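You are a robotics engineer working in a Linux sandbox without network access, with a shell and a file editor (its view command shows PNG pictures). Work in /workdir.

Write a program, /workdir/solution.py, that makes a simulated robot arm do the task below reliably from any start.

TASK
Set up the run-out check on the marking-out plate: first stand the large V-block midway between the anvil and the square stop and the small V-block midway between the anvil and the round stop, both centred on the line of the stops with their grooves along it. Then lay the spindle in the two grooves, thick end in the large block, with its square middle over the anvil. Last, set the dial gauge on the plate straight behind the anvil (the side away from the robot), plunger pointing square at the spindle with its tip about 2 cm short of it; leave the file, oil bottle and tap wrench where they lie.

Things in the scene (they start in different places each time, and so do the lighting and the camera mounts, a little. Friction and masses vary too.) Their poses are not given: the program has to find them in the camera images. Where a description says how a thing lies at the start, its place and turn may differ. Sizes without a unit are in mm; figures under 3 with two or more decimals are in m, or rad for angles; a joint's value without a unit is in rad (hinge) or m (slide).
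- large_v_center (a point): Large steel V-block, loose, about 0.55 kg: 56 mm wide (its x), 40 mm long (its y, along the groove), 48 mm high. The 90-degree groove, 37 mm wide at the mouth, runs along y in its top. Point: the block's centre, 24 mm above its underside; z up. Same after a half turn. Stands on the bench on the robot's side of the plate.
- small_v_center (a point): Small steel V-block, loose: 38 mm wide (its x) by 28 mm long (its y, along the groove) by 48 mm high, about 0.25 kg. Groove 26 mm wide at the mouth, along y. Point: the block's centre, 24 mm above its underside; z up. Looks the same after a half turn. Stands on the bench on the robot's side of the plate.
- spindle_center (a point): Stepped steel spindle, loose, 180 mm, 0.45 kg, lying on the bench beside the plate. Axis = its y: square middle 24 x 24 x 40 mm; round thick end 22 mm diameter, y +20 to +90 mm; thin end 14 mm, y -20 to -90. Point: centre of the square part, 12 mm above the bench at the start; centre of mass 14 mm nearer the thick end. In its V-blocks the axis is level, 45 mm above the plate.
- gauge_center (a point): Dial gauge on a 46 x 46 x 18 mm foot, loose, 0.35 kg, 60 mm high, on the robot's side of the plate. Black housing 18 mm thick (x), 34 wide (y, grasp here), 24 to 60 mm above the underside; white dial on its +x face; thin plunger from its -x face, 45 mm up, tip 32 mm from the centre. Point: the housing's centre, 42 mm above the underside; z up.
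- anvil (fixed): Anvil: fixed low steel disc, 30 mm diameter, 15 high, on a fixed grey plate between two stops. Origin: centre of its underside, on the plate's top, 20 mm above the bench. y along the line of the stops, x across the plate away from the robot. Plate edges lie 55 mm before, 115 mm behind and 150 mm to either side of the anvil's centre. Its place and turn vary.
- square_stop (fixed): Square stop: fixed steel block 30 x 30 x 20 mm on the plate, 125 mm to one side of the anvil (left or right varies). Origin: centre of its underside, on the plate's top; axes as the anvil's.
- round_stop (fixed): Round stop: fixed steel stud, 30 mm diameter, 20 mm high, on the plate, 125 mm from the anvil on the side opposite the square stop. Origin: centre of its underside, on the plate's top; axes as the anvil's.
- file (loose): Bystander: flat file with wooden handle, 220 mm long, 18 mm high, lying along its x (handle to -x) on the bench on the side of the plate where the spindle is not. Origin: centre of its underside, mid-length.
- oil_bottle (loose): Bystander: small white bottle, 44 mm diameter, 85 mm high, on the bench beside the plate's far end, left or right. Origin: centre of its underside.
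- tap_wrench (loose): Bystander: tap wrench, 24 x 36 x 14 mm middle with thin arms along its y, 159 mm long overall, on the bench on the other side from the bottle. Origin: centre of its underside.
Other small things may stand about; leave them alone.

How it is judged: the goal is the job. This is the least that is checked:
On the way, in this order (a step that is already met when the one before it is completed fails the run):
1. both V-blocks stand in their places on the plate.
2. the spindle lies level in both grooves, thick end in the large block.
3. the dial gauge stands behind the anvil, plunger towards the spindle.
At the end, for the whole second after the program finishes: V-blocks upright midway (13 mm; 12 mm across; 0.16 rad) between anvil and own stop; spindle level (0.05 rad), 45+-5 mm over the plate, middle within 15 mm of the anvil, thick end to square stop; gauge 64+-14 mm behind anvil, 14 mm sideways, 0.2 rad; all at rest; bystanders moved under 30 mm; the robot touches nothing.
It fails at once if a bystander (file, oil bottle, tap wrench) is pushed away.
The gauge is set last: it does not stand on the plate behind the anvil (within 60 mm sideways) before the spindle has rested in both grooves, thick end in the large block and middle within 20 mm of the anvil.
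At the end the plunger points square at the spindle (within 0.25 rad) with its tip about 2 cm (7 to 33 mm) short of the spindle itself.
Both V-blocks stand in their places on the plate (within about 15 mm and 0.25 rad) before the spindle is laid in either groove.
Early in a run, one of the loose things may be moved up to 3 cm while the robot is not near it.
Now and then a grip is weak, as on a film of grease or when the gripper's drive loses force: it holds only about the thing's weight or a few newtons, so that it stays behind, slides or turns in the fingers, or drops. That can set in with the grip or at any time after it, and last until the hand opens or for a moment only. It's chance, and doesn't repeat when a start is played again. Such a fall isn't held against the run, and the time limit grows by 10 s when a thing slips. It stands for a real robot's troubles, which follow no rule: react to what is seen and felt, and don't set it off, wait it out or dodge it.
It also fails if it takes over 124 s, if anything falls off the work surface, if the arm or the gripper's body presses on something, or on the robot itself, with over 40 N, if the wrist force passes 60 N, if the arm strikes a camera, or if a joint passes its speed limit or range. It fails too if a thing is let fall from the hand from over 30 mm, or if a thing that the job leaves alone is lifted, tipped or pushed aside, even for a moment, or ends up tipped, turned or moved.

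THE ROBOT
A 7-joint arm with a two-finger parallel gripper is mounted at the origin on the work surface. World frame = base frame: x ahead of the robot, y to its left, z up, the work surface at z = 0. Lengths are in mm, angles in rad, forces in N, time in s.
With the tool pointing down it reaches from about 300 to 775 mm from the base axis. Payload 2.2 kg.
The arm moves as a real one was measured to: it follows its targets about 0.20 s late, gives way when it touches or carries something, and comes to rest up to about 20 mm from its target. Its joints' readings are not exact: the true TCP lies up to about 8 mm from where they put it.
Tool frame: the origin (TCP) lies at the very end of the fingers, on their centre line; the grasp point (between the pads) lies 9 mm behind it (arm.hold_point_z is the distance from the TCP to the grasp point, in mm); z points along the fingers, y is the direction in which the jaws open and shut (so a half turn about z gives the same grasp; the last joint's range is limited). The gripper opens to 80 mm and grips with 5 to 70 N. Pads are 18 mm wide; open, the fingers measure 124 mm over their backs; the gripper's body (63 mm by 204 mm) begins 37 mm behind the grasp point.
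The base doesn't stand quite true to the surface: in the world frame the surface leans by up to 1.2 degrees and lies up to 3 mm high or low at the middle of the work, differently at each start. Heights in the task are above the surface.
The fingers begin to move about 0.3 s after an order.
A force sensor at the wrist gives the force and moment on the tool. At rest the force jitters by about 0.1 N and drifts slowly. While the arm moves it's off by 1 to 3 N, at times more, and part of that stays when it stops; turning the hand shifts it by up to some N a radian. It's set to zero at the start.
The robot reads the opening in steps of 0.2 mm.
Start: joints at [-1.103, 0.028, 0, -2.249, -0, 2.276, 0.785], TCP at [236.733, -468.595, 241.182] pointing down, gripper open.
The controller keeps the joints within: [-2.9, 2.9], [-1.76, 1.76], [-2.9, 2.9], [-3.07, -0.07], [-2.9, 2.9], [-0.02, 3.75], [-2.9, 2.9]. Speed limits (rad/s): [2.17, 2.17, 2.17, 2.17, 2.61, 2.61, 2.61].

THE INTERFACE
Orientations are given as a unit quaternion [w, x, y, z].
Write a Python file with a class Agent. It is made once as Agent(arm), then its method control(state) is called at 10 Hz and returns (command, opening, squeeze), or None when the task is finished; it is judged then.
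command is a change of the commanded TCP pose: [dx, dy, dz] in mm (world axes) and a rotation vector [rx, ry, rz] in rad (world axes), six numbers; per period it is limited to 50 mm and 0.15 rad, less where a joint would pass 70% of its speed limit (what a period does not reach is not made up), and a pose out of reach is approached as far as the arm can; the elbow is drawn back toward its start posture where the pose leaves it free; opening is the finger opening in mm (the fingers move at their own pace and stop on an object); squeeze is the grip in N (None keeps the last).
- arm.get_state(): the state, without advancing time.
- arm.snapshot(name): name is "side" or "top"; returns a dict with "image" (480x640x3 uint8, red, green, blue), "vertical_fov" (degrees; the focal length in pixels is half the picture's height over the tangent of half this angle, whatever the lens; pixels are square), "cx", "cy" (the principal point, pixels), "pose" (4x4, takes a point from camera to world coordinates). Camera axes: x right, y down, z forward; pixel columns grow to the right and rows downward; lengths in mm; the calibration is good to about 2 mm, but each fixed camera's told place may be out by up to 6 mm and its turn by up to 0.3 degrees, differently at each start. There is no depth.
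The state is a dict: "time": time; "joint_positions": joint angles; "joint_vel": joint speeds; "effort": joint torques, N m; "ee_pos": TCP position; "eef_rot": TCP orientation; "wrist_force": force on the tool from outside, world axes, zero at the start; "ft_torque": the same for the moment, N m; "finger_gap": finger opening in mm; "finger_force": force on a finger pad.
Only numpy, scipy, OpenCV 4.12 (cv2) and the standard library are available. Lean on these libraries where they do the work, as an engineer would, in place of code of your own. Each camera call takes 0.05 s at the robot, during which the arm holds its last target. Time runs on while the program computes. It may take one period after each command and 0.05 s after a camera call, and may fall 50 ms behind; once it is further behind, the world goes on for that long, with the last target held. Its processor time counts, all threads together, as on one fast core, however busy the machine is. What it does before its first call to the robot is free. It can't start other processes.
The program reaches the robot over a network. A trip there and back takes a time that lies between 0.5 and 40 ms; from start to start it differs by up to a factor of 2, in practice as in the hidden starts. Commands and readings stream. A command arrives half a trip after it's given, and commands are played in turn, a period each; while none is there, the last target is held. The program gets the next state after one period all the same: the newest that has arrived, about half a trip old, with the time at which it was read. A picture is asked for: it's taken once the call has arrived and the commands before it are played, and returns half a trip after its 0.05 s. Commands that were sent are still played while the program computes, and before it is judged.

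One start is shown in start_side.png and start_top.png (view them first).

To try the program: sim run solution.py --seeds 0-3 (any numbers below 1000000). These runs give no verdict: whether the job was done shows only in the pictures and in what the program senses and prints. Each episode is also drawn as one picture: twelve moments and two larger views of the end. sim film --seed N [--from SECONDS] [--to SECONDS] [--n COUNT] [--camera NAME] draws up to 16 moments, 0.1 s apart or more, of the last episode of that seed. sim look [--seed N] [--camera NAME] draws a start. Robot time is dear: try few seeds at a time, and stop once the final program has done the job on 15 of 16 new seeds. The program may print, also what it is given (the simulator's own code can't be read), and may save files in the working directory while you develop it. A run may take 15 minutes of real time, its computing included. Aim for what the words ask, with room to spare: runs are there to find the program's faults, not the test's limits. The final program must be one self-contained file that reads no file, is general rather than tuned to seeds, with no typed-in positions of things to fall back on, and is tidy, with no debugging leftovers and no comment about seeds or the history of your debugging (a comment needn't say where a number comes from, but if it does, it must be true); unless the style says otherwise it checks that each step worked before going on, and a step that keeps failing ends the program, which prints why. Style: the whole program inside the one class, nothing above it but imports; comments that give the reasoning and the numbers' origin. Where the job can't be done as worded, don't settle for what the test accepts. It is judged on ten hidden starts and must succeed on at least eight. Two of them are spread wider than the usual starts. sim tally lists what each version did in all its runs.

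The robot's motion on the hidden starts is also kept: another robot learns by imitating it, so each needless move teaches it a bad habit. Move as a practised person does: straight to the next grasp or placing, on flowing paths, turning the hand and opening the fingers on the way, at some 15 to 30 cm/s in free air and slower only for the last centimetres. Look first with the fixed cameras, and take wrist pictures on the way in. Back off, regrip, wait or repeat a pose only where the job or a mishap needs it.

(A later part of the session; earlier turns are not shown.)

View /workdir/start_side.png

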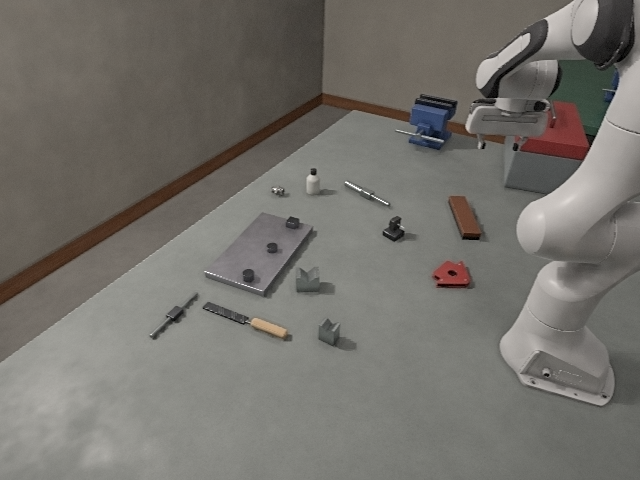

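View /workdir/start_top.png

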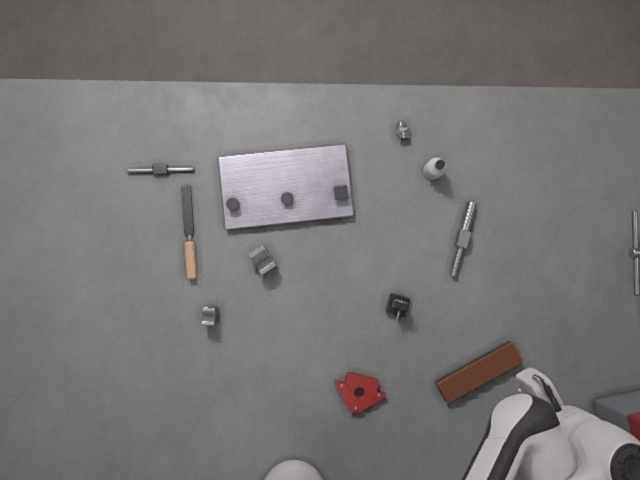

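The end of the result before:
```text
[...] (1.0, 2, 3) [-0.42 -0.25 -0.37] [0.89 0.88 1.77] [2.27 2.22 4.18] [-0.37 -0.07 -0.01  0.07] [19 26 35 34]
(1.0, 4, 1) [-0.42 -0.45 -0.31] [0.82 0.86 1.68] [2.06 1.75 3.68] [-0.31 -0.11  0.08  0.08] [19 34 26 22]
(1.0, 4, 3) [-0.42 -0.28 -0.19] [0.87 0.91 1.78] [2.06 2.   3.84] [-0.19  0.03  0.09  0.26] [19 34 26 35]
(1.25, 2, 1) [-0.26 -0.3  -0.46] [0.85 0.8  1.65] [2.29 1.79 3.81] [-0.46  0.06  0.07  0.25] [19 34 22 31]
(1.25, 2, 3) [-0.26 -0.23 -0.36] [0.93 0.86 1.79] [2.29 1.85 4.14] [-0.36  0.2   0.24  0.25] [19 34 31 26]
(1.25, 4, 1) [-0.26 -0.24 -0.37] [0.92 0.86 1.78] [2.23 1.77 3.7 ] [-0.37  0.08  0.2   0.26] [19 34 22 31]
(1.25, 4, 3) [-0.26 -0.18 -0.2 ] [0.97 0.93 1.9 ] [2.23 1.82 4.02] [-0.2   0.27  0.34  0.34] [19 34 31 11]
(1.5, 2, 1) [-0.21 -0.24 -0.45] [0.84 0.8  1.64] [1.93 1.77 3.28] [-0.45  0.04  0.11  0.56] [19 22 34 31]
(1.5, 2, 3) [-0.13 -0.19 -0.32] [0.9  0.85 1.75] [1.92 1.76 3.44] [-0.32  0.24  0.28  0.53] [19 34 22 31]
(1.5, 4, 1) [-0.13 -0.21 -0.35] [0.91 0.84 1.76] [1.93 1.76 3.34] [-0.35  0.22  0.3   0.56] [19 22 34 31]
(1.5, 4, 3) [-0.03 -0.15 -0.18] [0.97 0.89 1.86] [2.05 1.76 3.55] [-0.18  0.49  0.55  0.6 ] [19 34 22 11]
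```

```bash
cd /workdir; cat > tv3.py <<'E'
import pickle,cv2,numpy as np,sys,time
exec(open('tv.py').read().split('for k in')[0].replace('    if name=="spindle": return im\n',''))
rows=[]
def get(k):
    d=pickle.load(open('data/s%03d.pkl'%k,'rb')); A.side_fix[:]=0
    V=A.view('top',d['top']),A.view('side',d['side']); return V,A.survey(*V)
t=[]
for k in (19,34,22,31,2,18):
    V,F=get(k); t+=[tile(A,v,'spindle',F['spindle'],48,5) for v in V]
for k,n in ((10,'gauge'),(35,'large')):
    V,F=get(k); t+=[tile(A,v,n,F[n],24,10) for v in V]
cv2.imwrite('pics/t0.png',np.vstack([np.hstack(t[i:i+4]) for i in range(0,16,4)]))
E
python3 tv3.py
```

View /workdir/pics/t0.png

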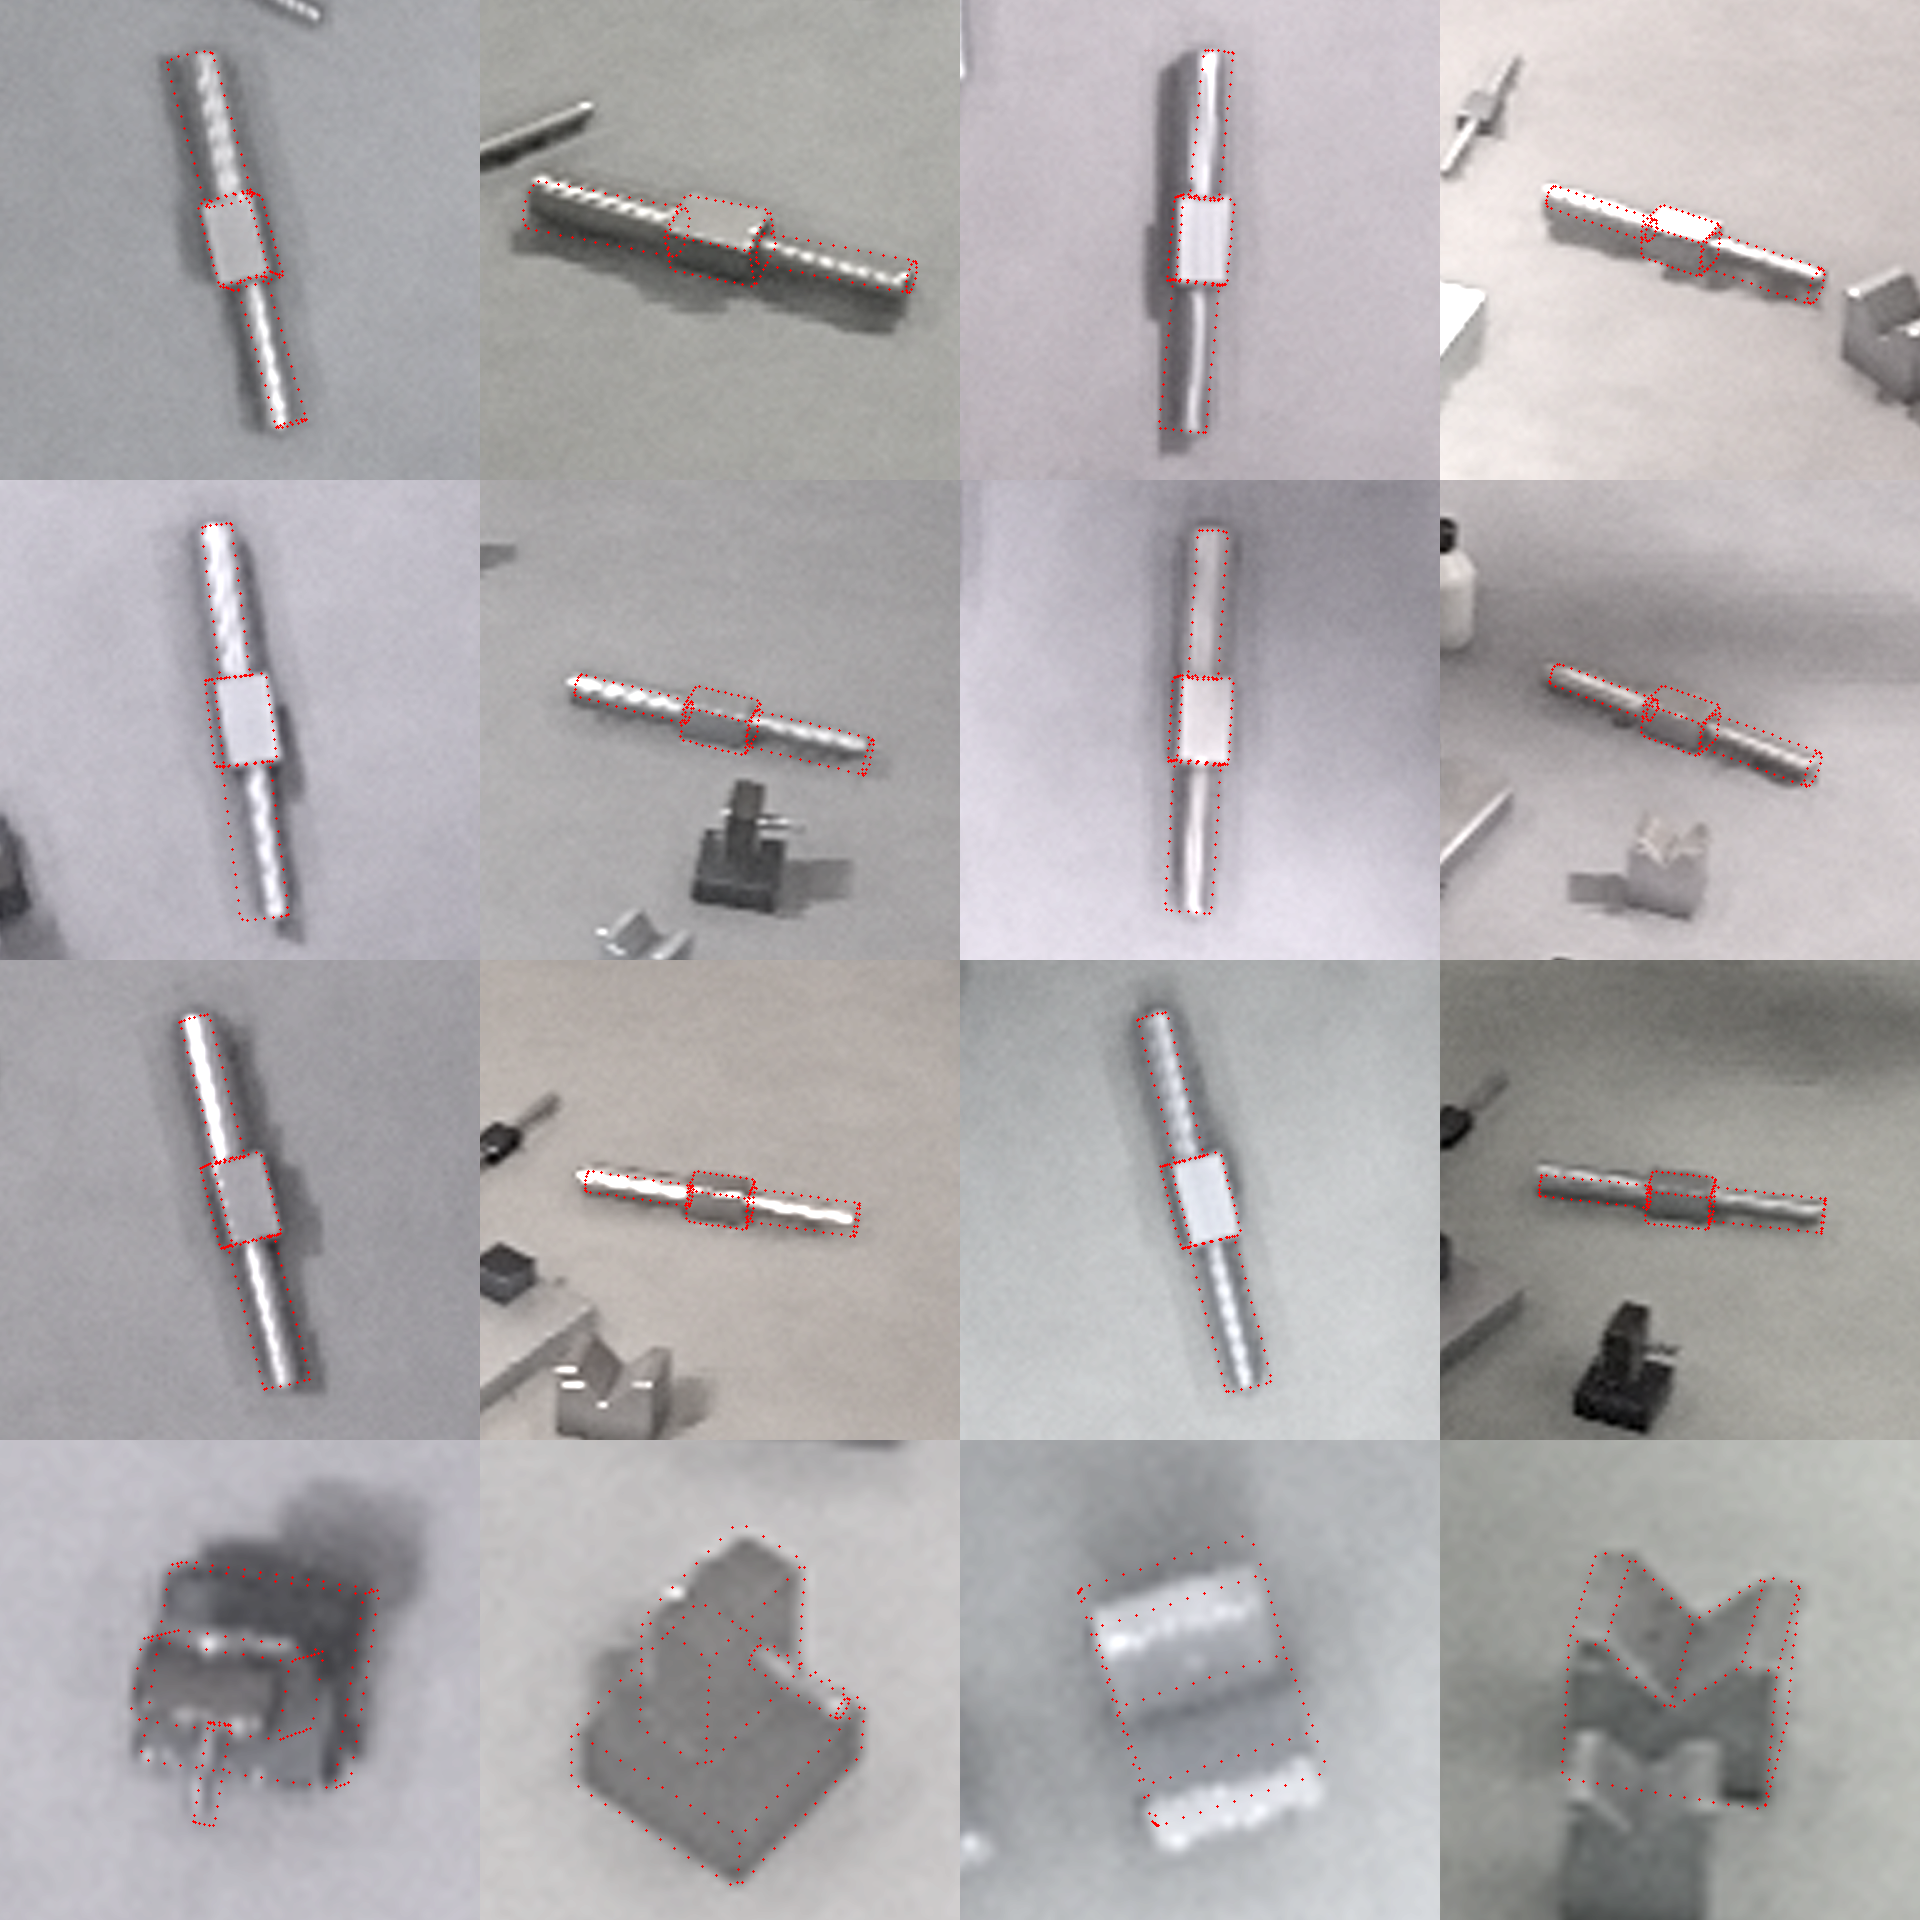

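```bash
cd /workdir; python3 - <<'E'
s=open('vis.py').read()
s=s.replace('''        m = abs(g)
''','''        g /= cv2.blur(grey, (7, 7)) + 15
        m = abs(g)
''').replace('np.log(cv2.cvtColor(shot["image"], cv2.COLOR_RGB2GRAY).astype(np.float32) + 15)','cv2.cvtColor(shot["image"], cv2.COLOR_RGB2GRAY).astype(np.float32)')
s=s.replace('''self.prism(rect(0, 0, 24, 24), "y", -20, 20),''','''*[self.prism(rect(0, 0, 24, 24), "y", -20, 20)]*2,''')
s=s.replace('''            out.append(np.log(misfit(-1) / misfit(1)))
''','''            def bulk(end):
                p = np.median(self.sample(v, v.grey, fit.pos + axis * end * np.linspace(32, 82, 18)[:, None, None] + across * np.arange(-self.W,self.W+1.)[:,None]),0)
                return np.sqrt(abs(p-np.linspace(p[0],p[-1],len(p)))).sum(), np.sqrt(abs(np.diff(p))).sum(), abs(p-np.linspace(p[0],p[-1],len(p))).sum()
            out.append([np.log(misfit(-1) / misfit(1)),*np.log(np.divide(bulk(1),bulk(-1)))])
''').replace("U=1.25;O=4;D=3","U=1.5;O=4;D=4;W=26")
s=s.replace('''        return found
''','''        obs=[]
        for n,f in found.items():
            if f.score<.3: continue
            g=[self.refine(n,[v],self.best(n,[v],f.pos,np.array([f.yaw]),self.grid(1.5,5 if n!='spindle' else 2),True)) for v in V]
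            obs.append((n,g[0].pos,self.project(top,g[0].pos),self.project(side,g[1].pos),g))
        def res(p):
            self.side_fix=p[:6]; self.aim(side); r=[]
            for n,pos,a,b,g in obs:
                z=self.HALF[n]+(pos-plate.pos)[:2]@p[6:]
                e=(self.project(side,self.back_project(top,a,z))-b)/(.5 if n!='spindle' else 1); r+=[e.real,e.imag]
            return np.r_[r,p/[5,5,5,.004,.004,.004,.01,.01]]
        o=optimize.least_squares(res,np.zeros(8),x_scale=[5,5,5,.004,.004,.004,.01,.01],loss='soft_l1'); r=res(o.x)
        self.dbg=(r[:-8].round(1),(o.x[6:]*1000).round(),[round(g[0].score,2) for *_,g in obs],[round(g[1].score,2) for *_,g in obs],[int(1000*(g[0].yaw-g[1].yaw)) for *_,g in obs])
        for n,pos,a,b,g in obs:
            f=found[n]; f.pos=self.back_project(top,a,self.HALF[n]+(pos-plate.pos)[:2]@o.x[6:]); found[n]=self.refine(n,V,f)
        return found
''')
open('vis.py','w').write(s)
s=open('tv2.py').read()
i=s.index("    for A.U"); j=s.index("for n,m in M")
s=s[:i]+'''    for A.W in (20,26,32):
      vote=A.thick_vote(V,f)*np.sign(-np.sin(f.yaw))
      for q in range(4): M.setdefault(str((A.W,q)),[]).append((*vote[:,q],vote[:,q].sum()))
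    print(k,*A.dbg,[round(f.score,2) for f in F.values()])
'''+s[j:]
open('tv2.py','w').write(s)
E
OMP_NUM_THREADS=1 python3 tv2.py
```

```text
0 [-0.1 -0.8 -0.1  0.3  0.9  0.2 -0.2 -0.1 -0.4 -0.1 -0.1  0.3] [-9. 11.] [0.89, 0.61, 0.62, 0.51, 0.64, 0.57] [0.65, 0.4, 0.6, 0.49, 0.65, 0.48] [-4, 11, 69, -22, 200, -72] [0.79, 0.51, 0.59, 0.49, 0.64, 0.51]
1 [ 0.6  0.3 -0.5  0.4 -0.6  0.8 -2.2 -2.4  0.3 -0.4  1.1  0.2] [-17.   4.] [0.79, 0.58, 0.56, 0.44, 0.74, 0.55] [0.71, 0.44, 0.47, 0.43, 0.66, 0.54] [-4, -22, 36, 22, -73, -77] [0.75, 0.5, 0.52, 0.36, 0.7, 0.53]
2 [-0.1  0.   0.4 -0.4  0.5 -0.3  0.3 -0.6  0.   0.4 -1.2  0.6] [ 9. 13.] [0.82, 0.59, 0.54, 0.44, 0.59, 0.55] [0.7, 0.33, 0.51, 0.47, 0.62, 0.42] [3, 72, 0, -64, -174, 51] [0.77, 0.44, 0.52, 0.45, 0.61, 0.46]
3 [ 0.1  0.2  0.5 -0.1 -0.6 -0.4  0.6 -0.3 -0.4  0.2  0.1  0.3] [12. -8.] [0.87, 0.57, 0.56, 0.52, 0.7, 0.46] [0.67, 0.38, 0.59, 0.44, 0.56, 0.57] [0, -22, -54, -64, 26, 72] [0.77, 0.45, 0.57, 0.47, 0.63, 0.51]
4 [ 0.2 -0.5  0.  -0.6 -0.7  0.7  0.8  0.4  0.3 -0.3 -0.4 -0.1] [-7.  2.] [0.87, 0.57, 0.57, 0.55, 0.78, 0.5] [0.56, 0.38, 0.54, 0.43, 0.51, 0.49] [0, -11, -18, -64, 26, -118] [0.72, 0.46, 0.55, 0.48, 0.66, 0.48]
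5 [-0.3 -0.9  0.4  0.3  0.5  0.  -0.2  0.1  0.1  0.3 -0.2  0. ] [-3. 12.] [0.83, 0.58, 0.6, 0.44, 0.65, 0.53] [0.69, 0.39, 0.54, 0.6, 0.68, 0.54] [8, 83, 0, -22, 26, -98] [0.77, 0.49, 0.56, 0.51, 0.66, 0.53]
6 [ 0.9  0.1  0.8  0.2 -0.4 -0.2 -1.3 -0.6 -0.3 -0.2  0.6  1.2] [-5.  0.] [0.87, 0.59, 0.63, 0.57, 0.77, 0.52] [0.67, 0.43, 0.54, 0.46, 0.53, 0.32] [4, 0, -18, 22, 142, 25] [0.77, 0.48, 0.59, 0.5, 0.67, 0.4]
7 [ 0.4 -0.9 -1.1 -0.4 -1.3 -0.1 -0.  -0.3  0.   1.5  4.7  0.5] [13.  6.] [0.89, 0.58, 0.62, 0.52, 0.62, 0.47] [0.66, 0.37, 0.63, 0.47, 0.59, 0.59] [4, 19, 14, 45, 174, 20] [0.78, 0.46, 0.61, 0.49, 0.58, 0.43]
8 [-1.7 -0.9  0.2  0.3  1.2  0.4 -0.4 -0.   0.1  0.2  0.3  0. ] [-3. -3.] [0.92, 0.67, 0.56, 0.58, 0.73, 0.53] [0.64, 0.36, 0.57, 0.43, 0.59, 0.53] [-8, 11, 0, -86, 47, 0] [0.76, 0.53, 0.55, 0.48, 0.66, 0.53]
9 [-1.  -0.4  0.2  1.1  0.6  0.3  0.4 -0.9  0.3 -0.8 -0.8  1.2] [-13.  -6.] [0.81, 0.58, 0.64, 0.54, 0.62, 0.51] [0.7, 0.35, 0.52, 0.52, 0.6, 0.52] [-8, -30, -18, -45, 242, -72] [0.76, 0.46, 0.58, 0.52, 0.61, 0.51]
10 [ 0.8 -0.1  0.   1.5  0.1  0.3 -4.  -1.9 -0.1 -0.5  0.4  0.9] [-5.  3.] [0.83, 0.56, 0.57, 0.37, 0.76, 0.48] [0.68, 0.47, 0.56, 0.36, 0.64, 0.43] [0, -30, -87, -109, 47, -20] [0.74, 0.48, 0.55, 0.33, 0.7, 0.44]
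11 [-0.9 -0.4  0.7 -1.   1.  -1.2 -1.2  1.4 -0.1 -0.1  0.9  1.2] [-1. -4.] [0.85, 0.66, 0.58, 0.64, 0.74, 0.56] [0.58, 0.29, 0.49, 0.46, 0.51, 0.49] [0, -30, 32, -41, -195, 25] [0.72, 0.47, 0.52, 0.52, 0.64, 0.5]
12 [ 0.1 -0.2 -0.2  0.4 -1.3 -1.4  0.2  0.8  0.4  0.3  0.4  0. ] [  2. -16.] [0.89, 0.62, 0.64, 0.6, 0.6, 0.49] [0.67, 0.47, 0.69, 0.56, 0.54, 0.46] [-8, 19, -18, -45, 227, 0] [0.79, 0.53, 0.64, 0.56, 0.57, 0.47]
13 [-1.1 -0.8 -0.4 -0.3  0.8  0.3 -0.2  0.1  1.  -0.  -0.4  0.3] [-9. 10.] [0.86, 0.55, 0.66, 0.4, 0.78, 0.54] [0.65, 0.4, 0.46, 0.55, 0.65, 0.45] [-4, 61, 18, -41, -147, 72] [0.76, 0.46, 0.56, 0.48, 0.72, 0.48]
14 [ 0.   0.   0.  -0.9 -0.2  0.2  0.   0.4 -0.7  0.2  1.2 -0.3] [ 3. -0.] [0.84, 0.58, 0.55, 0.5, 0.7, 0.45] [0.8, 0.5, 0.46, 0.56, 0.53, 0.49] [-8, 41, -18, 45, 26, 144] [0.82, 0.51, 0.5, 0.53, 0.61, 0.45]
15 [-0.3  0.1  0.1 -0.2  0.  -0.2 -0.2  0.5  0.1 -0.6  0.2  0.1] [-3.  8.] [0.86, 0.63, 0.61, 0.39, 0.52, 0.53] [0.65, 0.37, 0.59, 0.4, 0.54, 0.67] [17, -19, 0, 22, 73, 0] [0.77, 0.51, 0.6, 0.39, 0.52, 0.6]
16 [ 0.6 -0.3  0.4 -2.5 -0.1  0.3 -1.   0.3  0.2  0.5  0.1 -0.1] [-1. -2.] [0.85, 0.6, 0.65, 0.61, 0.61, 0.5] [0.61, 0.41, 0.54, 0.51, 0.58, 0.55] [-8, -19, 32, 0, 0, -25] [0.76, 0.48, 0.59, 0.54, 0.59, 0.53]
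17 [ 0.3 -0.3  0.4 -0.9  0.2  0.4 -1.2 -1.9 -0.1  0.8  0.3  0.9] [ 2. 14.] [0.86, 0.57, 0.58, 0.47, 0.61, 0.55] [0.67, 0.41, 0.56, 0.45, 0.65, 0.55] [13, -30, -18, -45, 52, -51] [0.77, 0.47, 0.57, 0.43, 0.63, 0.54]
18 [-0.4  0.4  0.4 -0.   0.3  0.1 -1.6 -0.6 -0.   0.1  0.9 -0.1] [9. 3.] [0.86, 0.64, 0.52, 0.59, 0.75, 0.53] [0.62, 0.4, 0.59, 0.52, 0.6, 0.49] [4, -41, 32, 0, -73, 25] [0.75, 0.52, 0.55, 0.54, 0.67, 0.5]
19 [-0.4  0.2 -0.8  0.5  0.2 -0.3 -0.   0.1  0.1  0.1  0.5 -0.3] [9. 6.] [0.86, 0.53, 0.61, 0.49, 0.68, 0.61] [0.74, 0.41, 0.67, 0.48, 0.48, 0.56] [8, 11, 36, -45, 95, 72] [0.8, 0.44, 0.63, 0.48, 0.59, 0.57]
20 [-0.  -1.6 -0.   0.1  0.9  0.7 -0.5  0.5 -0.6  0.3  0.5 -0.6] [  8. -13.] [0.9, 0.63, 0.64, 0.5, 0.74, 0.47] [0.6, 0.38, 0.62, 0.48, 0.56, 0.46] [0, 72, 18, -45, 100, -25] [0.74, 0.51, 0.61, 0.47, 0.64, 0.46]
21 [ 1.3 -0.3  0.2 -0.3 -0.1  0.2 -0.2 -0.1 -1.1 -0.2  0.   0.4] [-6. -1.] [0.84, 0.64, 0.59, 0.5, 0.62, 0.45] [0.67, 0.47, 0.59, 0.45, 0.56, 0.52] [-8, 19, 0, -82, 5, -46] [0.74, 0.55, 0.6, 0.47, 0.59, 0.49]
22 [-0.1 -1.2 -0.7 -0.3 -0.2 -0.   1.2 -0.1  0.3  0.2 -0.6  1.1] [-9. -3.] [0.88, 0.65, 0.62, 0.53, 0.74, 0.57] [0.57, 0.33, 0.58, 0.49, 0.59, 0.48] [-8, 61, -36, -86, -121, 0] [0.7, 0.48, 0.6, 0.49, 0.68, 0.52]
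23 [ 0.8  0.2 -1.2 -0.8 -0.6 -0.3 -0.2  0.5  0.1 -0.1  0.4 -0. ] [-2. -6.] [0.91, 0.56, 0.58, 0.48, 0.72, 0.54] [0.66, 0.54, 0.68, 0.47, 0.57, 0.54] [-13, 0, -18, -22, -73, -51] [0.79, 0.52, 0.62, 0.47, 0.64, 0.54]
24 [ 0.1  0.1 -0.8 -0.2  1.2  1.  -0.3 -0.7 -0.6 -0.   0.3 -0. ] [ 1. 20.] [0.87, 0.55, 0.68, 0.58, 0.57, 0.55] [0.72, 0.34, 0.51, 0.43, 0.67, 0.53] [8, 94, -36, 0, 0, 46] [0.79, 0.45, 0.56, 0.51, 0.62, 0.54]
25 [ 0.7 -0.1 -0.2 -2.5  1.1  0.4 -1.4  0.6 -0.5  0.  -0.  -0.4] [-2. -1.] [0.81, 0.58, 0.59, 0.51, 0.47, 0.51] [0.67, 0.35, 0.6, 0.4, 0.5, 0.5] [0, -52, 18, 86, -227, 0] [0.74, 0.43, 0.59, 0.44, 0.48, 0.5]
26 [ 1.4 -0.3 -0.  -0.2  0.   0.4 -1.2  0.3 -0.2 -0.1  0.3 -0.2] [-4. -5.] [0.83, 0.66, 0.54, 0.58, 0.79, 0.51] [0.67, 0.35, 0.49, 0.45, 0.61, 0.53] [-8, 61, -18, -22, 95, 51] [0.75, 0.52, 0.51, 0.51, 0.69, 0.52]
27 [-0.1  0.3 -1.1  0.5 -0.3 -0.2  1.   0.4  0.8 -0.  -1.2 -1.3] [5. 4.] [0.86, 0.57, 0.64, 0.58, 0.61, 0.56] [0.69, 0.3, 0.55, 0.49, 0.52, 0.48] [13, -30, 0, -41, 174, 46] [0.78, 0.44, 0.59, 0.52, 0.56, 0.5]
28 [-0.2  0.5  0.6  0.2 -0.2 -0.7 -0.1  0.1 -0.4  0.1  0.7 -0.1] [9. 8.] [0.9, 0.6, 0.61, 0.36, 0.7, 0.6] [0.73, 0.51, 0.68, 0.56, 0.53, 0.45] [13, -41, 36, 0, -26, 51] [0.82, 0.53, 0.64, 0.47, 0.61, 0.52]
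29 [ 1.   0.2  0.6 -0.3 -0.7 -0.4 -0.3  0.3 -0.1  0. ] [  1. -15.] [0.86, 0.61, 0.63, 0.56, 0.45] [0.59, 0.36, 0.51, 0.41, 0.46] [-13, 83, 18, 22, 51] [0.71, 0.47, 0.56, 0.49, 0.26, 0.45]
30 [-0.2 -0.   0.  -0.3 -0.1 -0.4 -0.2  1.1  0.2  0.4  0.6 -0.5] [  5. -13.] [0.84, 0.61, 0.62, 0.54, 0.58, 0.57] [0.8, 0.36, 0.59, 0.54, 0.56, 0.67] [4, -22, 18, -22, 200, 46] [0.82, 0.49, 0.6, 0.52, 0.57, 0.61]
31 [-0.6  0.4  0.2 -0.2  0.1  0.3 -2.3 -0.9  0.2  0.3  1.7 -0.3] [9. 2.] [0.89, 0.69, 0.59, 0.56, 0.79, 0.53] [0.64, 0.31, 0.41, 0.51, 0.54, 0.4] [-9, 103, -18, 82, 26, -51] [0.77, 0.49, 0.49, 0.51, 0.68, 0.44]
32 [ 0.  -0.6  0.1 -0.4 -0.1 -0.5  1.   0.2 -1.2  0.4  0.1  0.8] [5. 5.] [0.88, 0.58, 0.68, 0.45, 0.59, 0.52] [0.64, 0.44, 0.47, 0.5, 0.62, 0.41] [4, 22, -18, 0, 95, 72] [0.76, 0.49, 0.57, 0.47, 0.6, 0.45]
33 [-0.1 -0.2  0.6 -1.   0.8  0.8 -3.2 -1.6 -0.1  0.3  0.3  0.4] [-4. -6.] [0.87, 0.6, 0.57, 0.46, 0.74, 0.55] [0.64, 0.36, 0.48, 0.44, 0.64, 0.51] [0, -52, 65, -45, 26, -25] [0.76, 0.48, 0.51, 0.4, 0.69, 0.53]
34 [-0.7 -0.3 -0.  -0.4 -0.6  0.5  0.9  0.2  0.5  0.1 -0.2 -0.4] [-5. -2.] [0.87, 0.62, 0.45, 0.53, 0.74, 0.51] [0.65, 0.33, 0.61, 0.53, 0.55, 0.55] [0, 50, 18, -128, 195, 25] [0.76, 0.47, 0.52, 0.51, 0.63, 0.53]
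35 [-0.9 -0.2 -0.1  0.1  1.8 -0.   0.1 -0.2 -0.5  0.2  0.2  0. ] [4. 5.] [0.89, 0.63, 0.47, 0.49, 0.75, 0.38] [0.73, 0.34, 0.48, 0.48, 0.61, 0.59] [4, 61, 18, -45, 26, 25] [0.82, 0.49, 0.46, 0.5, 0.67, 0.49]
36 [ 0.5 -0.6  0.6  0.1 -1.   0.3  2.4  0.4 -0.3 -0.  -0.7 -0.2] [-8. -3.] [0.89, 0.6, 0.59, 0.53, 0.68, 0.59] [0.69, 0.5, 0.49, 0.46, 0.54, 0.48] [4, 11, 0, 22, -52, -93] [0.79, 0.54, 0.53, 0.48, 0.62, 0.51]
37 [ 0.2 -0.7  0.2  0.1  1.6 -0.3 -1.1  0.1 -0.2 -0.2 -0.3  1.6] [-15. -13.] [0.89, 0.58, 0.58, 0.51, 0.66, 0.52] [0.64, 0.4, 0.51, 0.49, 0.67, 0.45] [-8, -41, 51, 64, -73, -25] [0.77, 0.5, 0.54, 0.49, 0.66, 0.47]
38 [-0.2  0.2  0.4 -0.2 -0.5 -0.8 -0.1  0.   0.5  0.3  0.1  0.2] [ 11. -10.] [0.88, 0.58, 0.65, 0.54, 0.71, 0.52] [0.8, 0.37, 0.65, 0.49, 0.59, 0.47] [0, 83, 18, -68, 47, 46] [0.84, 0.47, 0.64, 0.5, 0.65, 0.48]
39 [ 0.4  0.5  0.1  0.3 -0.1 -0.7 -0.1  0.4 -0.3 -0.1  0.1 -0.2] [ 1. 12.] [0.91, 0.58, 0.6, 0.5, 0.46, 0.57] [0.66, 0.42, 0.66, 0.44, 0.5, 0.54] [13, 83, 0, -22, -26, -25] [0.78, 0.48, 0.62, 0.46, 0.47, 0.55]
spindle [0.41 0.26 0.08] [0.49 0.32 0.16] [0.55 0.41 0.24] [0.08 0.09 0.09 0.11] [ 5 23 24  7]
large [0.37 0.26 0.11] [0.56 0.3  0.26] [0.65 0.36 0.39] [0.11 0.16 0.16 0.17] [35 11 31 14]
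gauge [0.33 0.21 0.03] [0.48 0.27 0.21] [0.57 0.33 0.3 ] [0.03 0.1  0.1  0.12] [10 15 23 33]
bottle [0.26 0.24 0.  ] [0.6  0.32 0.29] [0.7  0.38 0.41] [0.   0.08 0.11 0.13] [29 15 39 25]
small [0.42 0.17 0.19] [0.5  0.24 0.26] [0.62 0.32 0.39] [0.19 0.19 0.19 0.2 ] [14 38 31  6]
(20, 0) [-0. -0.  0.] [0.06 0.1  0.16] [0.46 0.57 0.86] [0. 0. 0. 0.] [ 2  7  9 15]
(20, 1) [-0.22 -0.31 -0.32] [0.02 0.04 0.06] [0.26 0.29 0.39] [-0.32 -0.27 -0.25 -0.23] [11 31 34 35]
(20, 2) [-0.27 -0.25 -0.33] [0.   0.06 0.07] [0.18 0.26 0.33] [-0.33 -0.29 -0.24 -0.09] [11 31 35  0]
(20, 3) [-0.54 -0.66 -0.77] [0.03 0.05 0.09] [0.42 0.45 0.59] [-0.77 -0.65 -0.63 -0.4 ] [11 35 31 34]
(26, 0) [-0. -0.  0.] [0.06 0.1  0.16] [0.46 0.57 0.86] [0. 0. 0. 0.] [ 2  7  9 15]
(26, 1) [-0.17 -0.21 -0.3 ] [0.02 0.04 0.07] [0.17 0.32 0.41] [-0.3  -0.29 -0.21 -0.15] [11 31  6 26]
(26, 2) [-0.25 -0.17 -0.26] [0.02 0.07 0.09] [0.19 0.26 0.37] [-0.26 -0.23 -0.17 -0.07] [31 11 35 26]
(26, 3) [-0.4  -0.48 -0.73] [0.04 0.06 0.1 ] [0.28 0.55 0.69] [-0.73 -0.68 -0.46 -0.38] [31 11 35 26]
(32, 0) [-0. -0.  0.] [0.06 0.1  0.16] [0.46 0.57 0.86] [0. 0. 0. 0.] [ 2  7  9 15]
(32, 1) [-0.02 -0.11 -0.06] [0.14 0.12 0.27] [0.22 0.27 0.48] [-0.06  0.06  0.07  0.08] [11 20 31 35]
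(32, 2) [-0.17 -0.13 -0.2 ] [0.06 0.09 0.15] [0.2  0.23 0.38] [-0.2  -0.13 -0.09  0.  ] [11 31 35 26]
(32, 3) [-0.18 -0.32 -0.27] [0.19 0.16 0.35] [0.36 0.41 0.71] [-0.27 -0.27 -0.12  0.11] [11 31 35  0]
```

```bash
cd /workdir; cat > tv4.py <<'E'
import pickle,cv2,numpy as np,sys,time,os
from vis import *
np.set_printoptions(suppress=True,precision=2,linewidth=200)
A=Agent(); S=[]
for k in range(40):
    d=pickle.load(open('data/s%03d.pkl'%k,'rb')); A.side_fix=np.zeros(6)
    V=A.view('top',d['top']),A.view('side',d['side']); F=A.survey(*V); f=F['spindle']
    g=[A.refine('spindle',V[:1],A.best('spindle',V[:1],f.pos,f.yaw+t+np.arange(-4,5)*.015,A.grid(1,3))) for t in (0,np.pi)]
    if np.sin(f.yaw)>0: g=g[::-1]
    S.append((V,f,g))
print('score diff',np.sort([g[0].score-g[1].score for *_,g in S]))
print('yaw diff',np.array([(g[0].yaw-g[1].yaw)%np.pi for *_,g in S]))
print('yaw joint',np.array([(g[0].yaw-f.yaw+1)%np.pi-1 for _,f,g in S]))
def misfit(v,pos,axis,U,O,D,mode):
    across = np.cross(axis, v.eye - pos); across /= np.linalg.norm(across)
    u = np.linspace(-U, U, 25); im=np.log(v.grey+15)
    def profiles(end, r):
        pts = pos + axis * end * np.linspace(30, 84, 22)[:, None, None,None] + across * (u * r + np.arange(-O,O+.1,.5)[:,None])[..., None]
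        return A.sample(v, cv2.GaussianBlur(im,(0,0),0.75) if (r==11 and mode&1) else im, pts).mean(0)
    a,b=profiles(1,11),profiles(-1,7); k=np.arange(len(a))
    e=(a[:,None]-b)
    m=e.std(-1)/(a.std(-1)[:,None]+b.std(-1)) if mode&2 else np.sqrt((e**2).mean(-1))
    return np.where(abs(k[:,None]-k)<=D,m,99).min()
for U in (1.2,1.6):
 for O,D in ((2,4),(3,12),(4,6)):
  for mode in range(4):
   for own in (0,1):
    r=[]
    for V,f,g in S:
        ax=lambda f:A.yawed(f.yaw)[0][:,1]
        h=[(q.pos,ax(q)) for q in g] if own else [(f.pos,ax(f)*np.sign(ax(f)[0])*s) for s in (1,-1)]
        r.append([np.log(misfit(v,*h[1],U,O,D,mode)/misfit(v,*h[0],U,O,D,mode)) for v in V])
    r=np.array(r); t=r.sum(1); print(U,O,D,mode,own,r.min(0),r.mean(0),np.sort(t)[:3],np.argsort(t)[:3],round(t.mean()/t.std(),2))
E
OMP_NUM_THREADS=1 python3 tv4.py
```

```text
score diff [-0.06 -0.05 -0.05 -0.05 -0.04 -0.04 -0.04 -0.04 -0.03 -0.03 -0.03 -0.03 -0.03 -0.03 -0.03 -0.03 -0.03 -0.03 -0.03 -0.03 -0.02 -0.02 -0.02 -0.02 -0.02 -0.02 -0.02 -0.02 -0.02 -0.01 -0.01 -0.01 -0.01
 -0.01 -0.01  0.    0.    0.    0.02  0.03]
yaw diff [0.02 3.08 0.03 3.08 3.08 3.08 0.07 0.03 0.06 3.06 3.13 3.08 3.12 3.07 3.1  0.   3.1  3.07 3.09 0.08 0.06 0.02 3.08 3.09 3.14 3.08 3.08 3.09 3.08 0.08 0.05 3.07 3.12 3.09 0.05 0.06 0.03 0.07 0.01
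 0.06]
yaw joint [ 0.02 -0.06  0.03 -0.08 -0.06 -0.05  0.07  0.    0.07 -0.07 -0.03 -0.08 -0.03 -0.07 -0.03  0.   -0.03 -0.07  0.    0.01  0.06  0.03 -0.06 -0.04  0.03 -0.06 -0.06  0.01 -0.04  0.08  0.05 -0.04 -0.01
 -0.06  0.06  0.06  0.01  0.06  0.01  0.1 ]
1.2 2 4 0 0 [-0.31 -0.2 ] [0.96 0.9 ] [-0.44 -0.08  0.17] [19 11 26] 1.7
1.2 2 4 0 1 [-0.65 -0.78] [0.27 0.39] [-1.09 -1.09 -0.82] [25 19 29] 0.53
1.2 2 4 1 0 [-0.42 -0.22] [0.91 0.81] [-0.57 -0.53 -0.21] [11 19 31] 1.57
1.2 2 4 1 1 [-0.81 -0.89] [0.23 0.31] [-1.29 -1.24 -1.14] [19 25 31] 0.45
1.2 2 4 2 0 [-0.18 -0.08] [1.19 0.99] [-0.27  0.38  0.39] [19 27  7] 2.39
1.2 2 4 2 1 [-0.79 -1.17] [0.11 0.33] [-1.89 -1.27 -1.22] [29 19 13] 0.34
1.2 2 4 3 0 [-0.22 -0.1 ] [1.18 0.89] [-0.31  0.36  0.53] [19 27  7] 2.23
1.2 2 4 3 1 [-0.88 -1.36] [0.06 0.23] [-2.19 -1.6  -1.51] [29 13 19] 0.23
1.2 3 12 0 0 [-0.32  0.15] [1.07 0.98] [-0.09  0.2   0.24] [11 31 26] 2.12
1.2 3 12 0 1 [-0.32 -0.09] [0.92 0.88] [-0.17 -0.11 -0.07] [29 11 31] 1.72
1.2 3 12 1 0 [-0.44 -0.22] [1.03 0.89] [-0.66 -0.31 -0.13] [11 31 26] 1.86
1.2 3 12 1 1 [-0.45 -0.27] [0.87 0.8 ] [-0.71 -0.51 -0.23] [11 31 26] 1.52
1.2 3 12 2 0 [0.37 0.27] [1.41 1.03] [1.04 1.37 1.5 ] [17  2 37] 4.17
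1.2 3 12 2 1 [-0.12 -0.73] [1.09 0.88] [-0.85  0.62  0.66] [29 17 31] 2.36
1.2 3 12 3 0 [ 0.37 -0.01] [1.42 0.94] [1.02 1.17 1.24] [31 27 16] 3.09
1.2 3 12 3 1 [-0.22 -0.91] [1.09 0.8 ] [-1.13  0.24  0.51] [29 31 13] 1.94
1.2 4 6 0 0 [-0.33 -0.04] [1.02 0.97] [-0.1  -0.    0.35] [11 19 26] 2.05
1.2 4 6 0 1 [-0.54 -0.5 ] [0.53 0.67] [-0.66 -0.63 -0.51] [29 25 19] 1.01
1.2 4 6 1 0 [-0.44 -0.26] [0.98 0.88] [-0.71 -0.13 -0.13] [11 31 19] 1.8
1.2 4 6 1 1 [-0.7  -0.62] [0.49 0.57] [-0.87 -0.79 -0.74] [31 25 29] 0.89
1.2 4 6 2 0 [0.11 0.27] [1.32 1.05] [0.44 0.9  1.16] [19 39 17] 3.23
1.2 4 6 2 1 [-0.61 -1.04] [0.46 0.67] [-1.65 -0.73 -0.59] [29 25 19] 0.96
1.2 4 6 3 0 [0.1  0.17] [1.32 0.96] [0.36 0.98 1.18] [19 27 16] 2.79
1.2 4 6 3 1 [-0.73 -1.22] [0.42 0.54] [-1.95 -0.87 -0.81] [29 25 19] 0.84
1.6 2 4 0 0 [-0.19 -0.12] [0.93 0.91] [-0.31  0.56  0.61] [19 11  7] 2.29
1.6 2 4 0 1 [-0.3  -0.51] [0.34 0.47] [-0.79 -0.73 -0.58] [29 19 25] 0.76
1.6 2 4 1 0 [-0.24 -0.13] [0.89 0.86] [-0.37  0.3   0.53] [19 11 31] 2.26
1.6 2 4 1 1 [-0.37 -0.54] [0.31 0.43] [-0.85 -0.84 -0.63] [29 19 25] 0.76
1.6 2 4 2 0 [-0.13 -0.17] [1.25 0.97] [-0.3   0.6   0.68] [19 27  7] 2.85
1.6 2 4 2 1 [-0.4  -0.87] [0.37 0.45] [-1.27 -0.69 -0.67] [29  9 19] 0.69
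1.6 2 4 3 0 [-0.16 -0.19] [1.31 0.94] [-0.35  0.59  0.85] [19 27  7] 2.62
1.6 2 4 3 1 [-0.42 -0.92] [0.37 0.41] [-1.34 -0.75 -0.71] [29 19 20] 0.68
1.6 3 12 0 0 [0.05 0.3 ] [1.05 0.96] [0.49 0.53 0.73] [11 31 26] 2.9
1.6 3 12 0 1 [-0.05 -0.12] [0.88 0.87] [-0.18  0.29  0.45] [29 31 25] 2.2
1.6 3 12 1 0 [0.02 0.19] [1.   0.92] [0.21 0.39 0.59] [11 31 26] 2.81
1.6 3 12 1 1 [-0.08 -0.15] [0.84 0.83] [-0.22  0.18  0.21] [29 31 11] 2.13
1.6 3 12 2 0 [0.44 0.25] [1.42 0.99] [1.16 1.17 1.34] [17 31 37] 4.11
1.6 3 12 2 1 [-0.01 -0.47] [1.13 0.88] [-0.48  0.55  0.8 ] [29 31 17] 2.51
1.6 3 12 3 0 [ 0.45 -0.17] [1.49 0.95] [0.87 1.25 1.32] [31 27 26] 3.2
1.6 3 12 3 1 [-0.01 -0.5 ] [1.18 0.85] [-0.51  0.29  1.03] [29 31 20] 2.29
1.6 4 6 0 0 [0.05 0.07] [1.04 0.96] [0.14 0.41 0.68] [19 11 31] 2.61
1.6 4 6 0 1 [-0.18 -0.4 ] [0.57 0.7 ] [-0.59 -0.37 -0.26] [29 19 25] 1.25
1.6 4 6 1 0 [0.01 0.04] [1.   0.91] [0.05 0.07 0.55] [19 11 31] 2.57
1.6 4 6 1 1 [-0.22 -0.43] [0.55 0.66] [-0.64 -0.51 -0.33] [29 19 25] 1.24
1.6 4 6 2 0 [0.12 0.13] [1.41 1.03] [0.31 1.12 1.4 ] [19 17 37] 3.55
1.6 4 6 2 1 [-0.27 -0.74] [0.68 0.73] [-1.02 -0.24  0.03] [29 19  3] 1.29
1.6 4 6 3 0 [ 0.13 -0.04] [1.48 0.99] [0.23 1.16 1.2 ] [19 31 27] 3.02
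1.6 4 6 3 1 [-0.29 -0.79] [0.72 0.68] [-1.08 -0.34 -0.07] [29 19 31] 1.29
```

```bash
cd /workdir; cat > fing.py <<'E'
import pickle,cv2,numpy as np
from vis import *
np.set_printoptions(suppress=True,precision=2,linewidth=200)
A=Agent(); t=[]
def fingers(gap):
    prof=np.array([(0,0),(0,-18),(7,-18),(14,-40),(26,-40),(14,-14),(12,0)],float)
    a=prof+[gap/2,0]; b=(a*[-1,1])[::-1]
    return np.concatenate([A.prism(p,'x',-9,9,3) for p in (a,b)])
for k in (0,1):
  log,pics=pickle.load(open('log/p%d.pkl'%k,'rb'))
  for i in (3,4,5):
    d=pics[i]; v=A.view('side',d['side']); st=d['st']; R=Rotation.from_quat(st['eef_rot'],scalar_first=True).as_matrix()
    A.shapes['f']=fingers(st['finger_gap']); G=A.grid(.7,14,np.arange(-2,3)*.7)
    s=A.score('f',[v],R[None],st['ee_pos'],G)[0]; pos=st['ee_pos']+G[s.argmax()]; print(s.max(),G[s.argmax()])
    c=A.project(v,pos); S=12; o=np.array([c.real-40,c.imag-30])
    im=cv2.warpAffine(v.image[:,:,::-1],np.array([[S,0,-S*o[0]],[0,S,-S*o[1]]]),(960,560),flags=cv2.INTER_CUBIC)
    p,_,s=A.edges('f',R[None],pos,v.eye)
    for q in A.project(v,p[s]): cv2.circle(im,(int(round((q.real-o[0])*S)),int(round((q.imag-o[1])*S))),2,(0,0,255),-1)
    t.append(im)
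cv2.imwrite('pics/t0.png',np.hstack([np.vstack(t[:3]),np.vstack(t[3:])]))
E
python3 fing.py
```

View /workdir/pics/t0.png

```text
0.2416587211056271 [-6.3  9.8 -1.4]
0.23808996739966093 [-5.6  9.8 -1.4]
0.2782456384570187 [-2.8  9.8 -1.4]
0.19778305728600015 [-2.1  7.7  0. ]
0.19435595093224745 [ 0.7  2.1 -0.7]
0.32387853598246363 [-2.8  5.6 -1.4]
```

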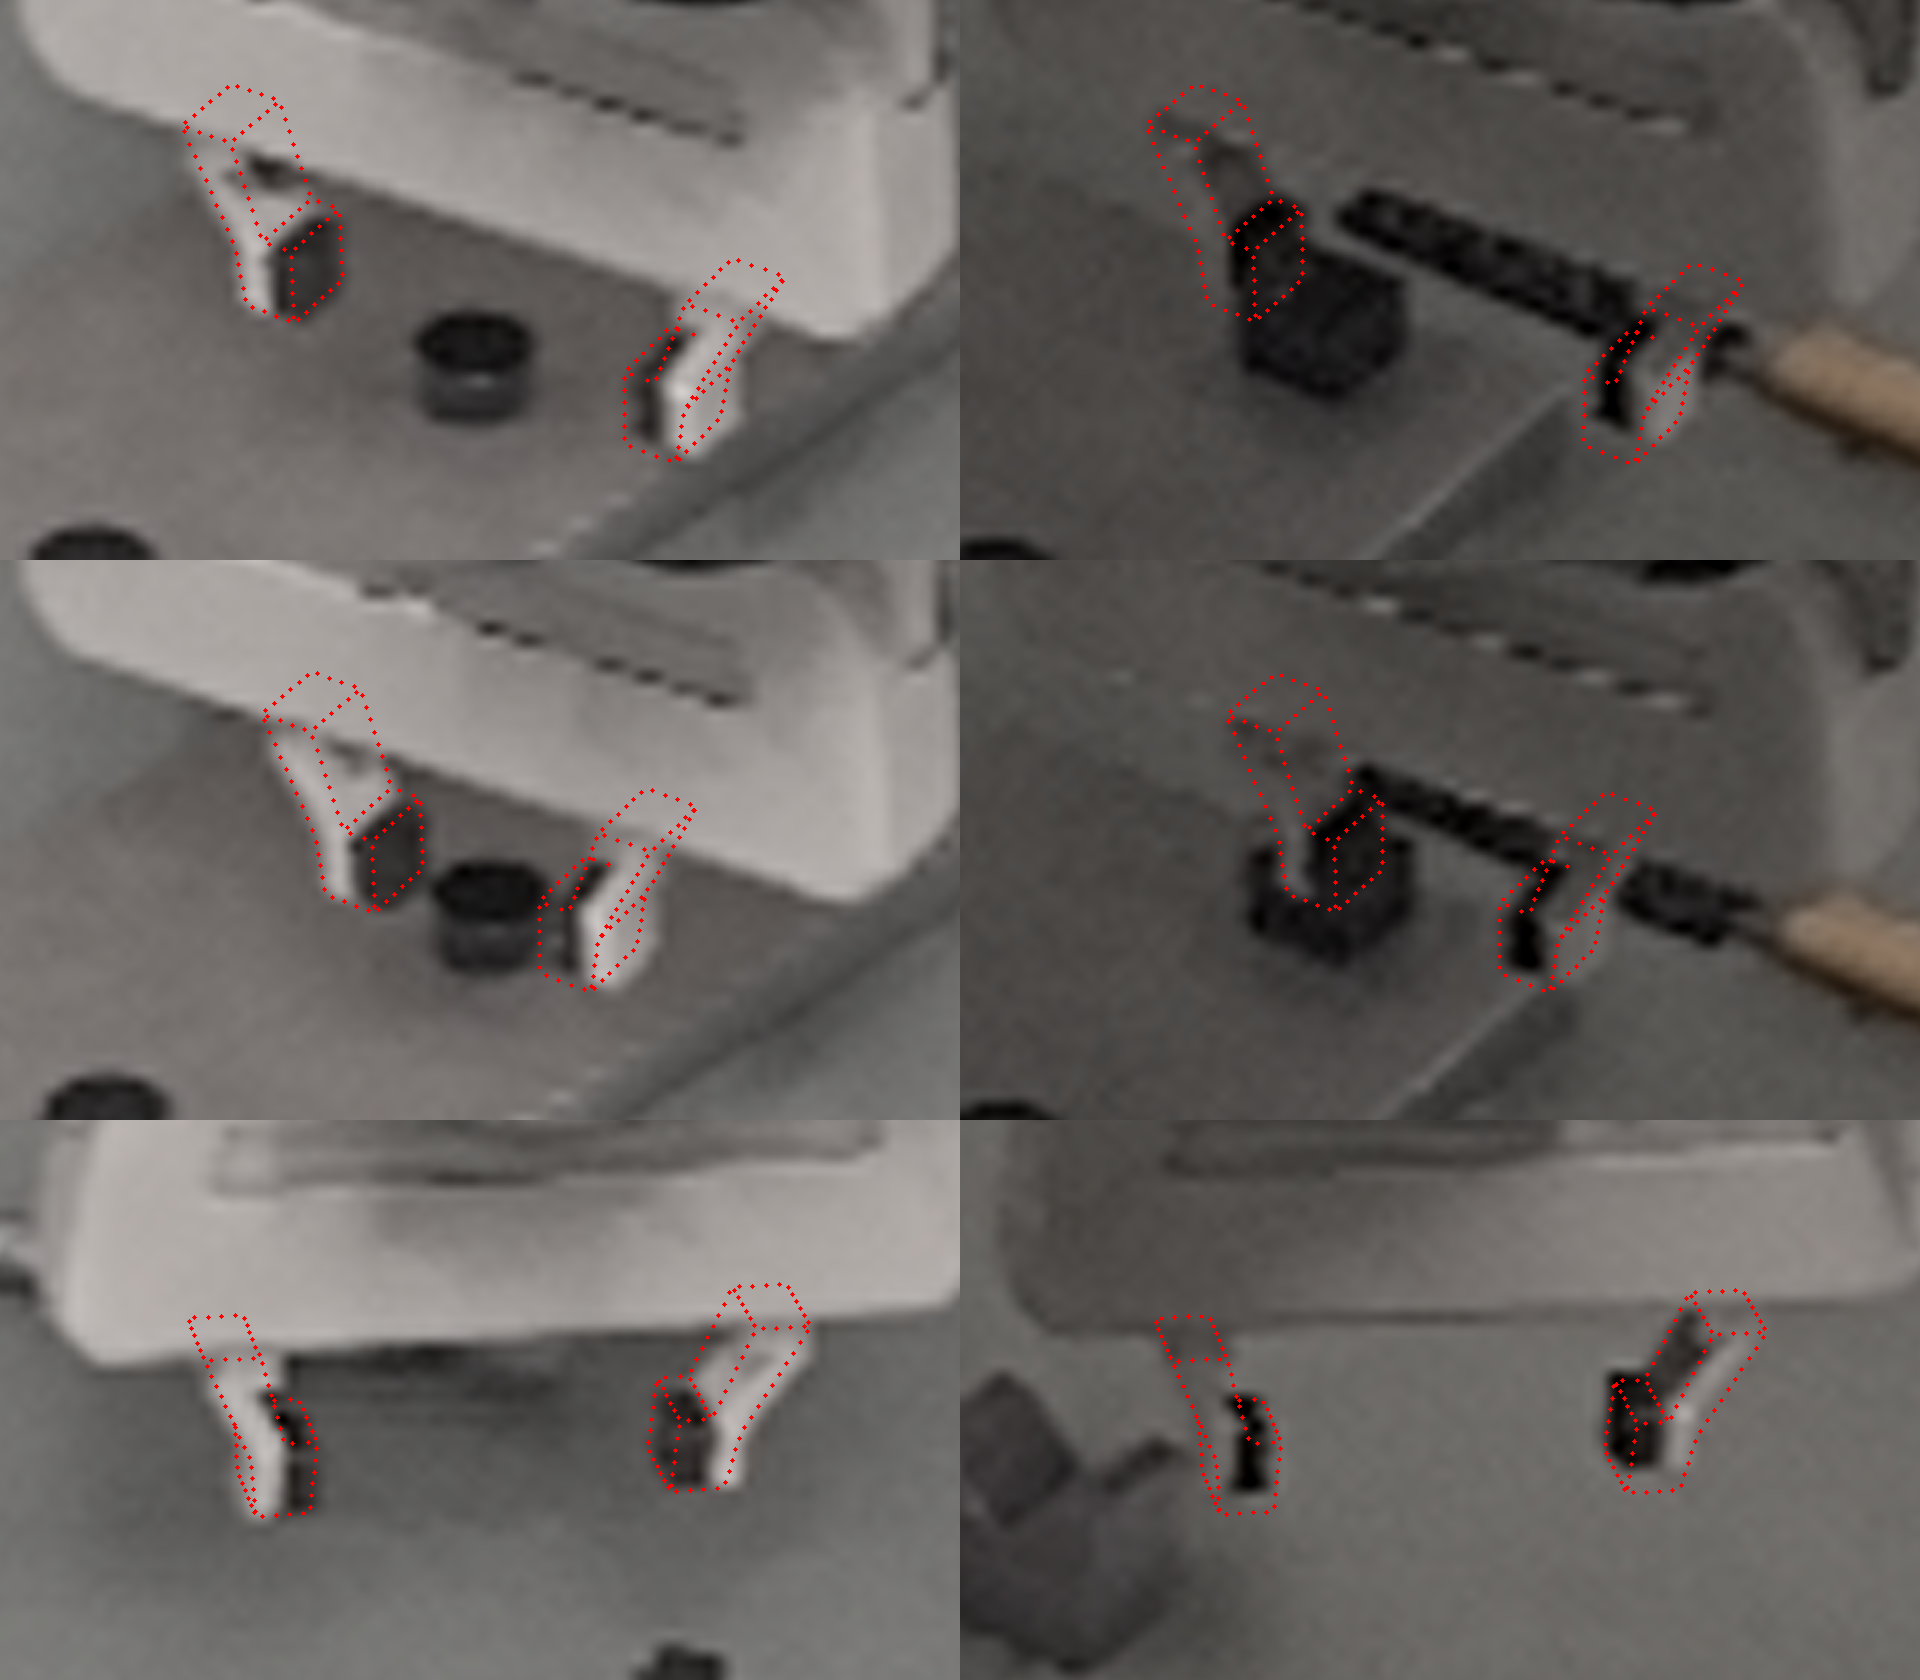

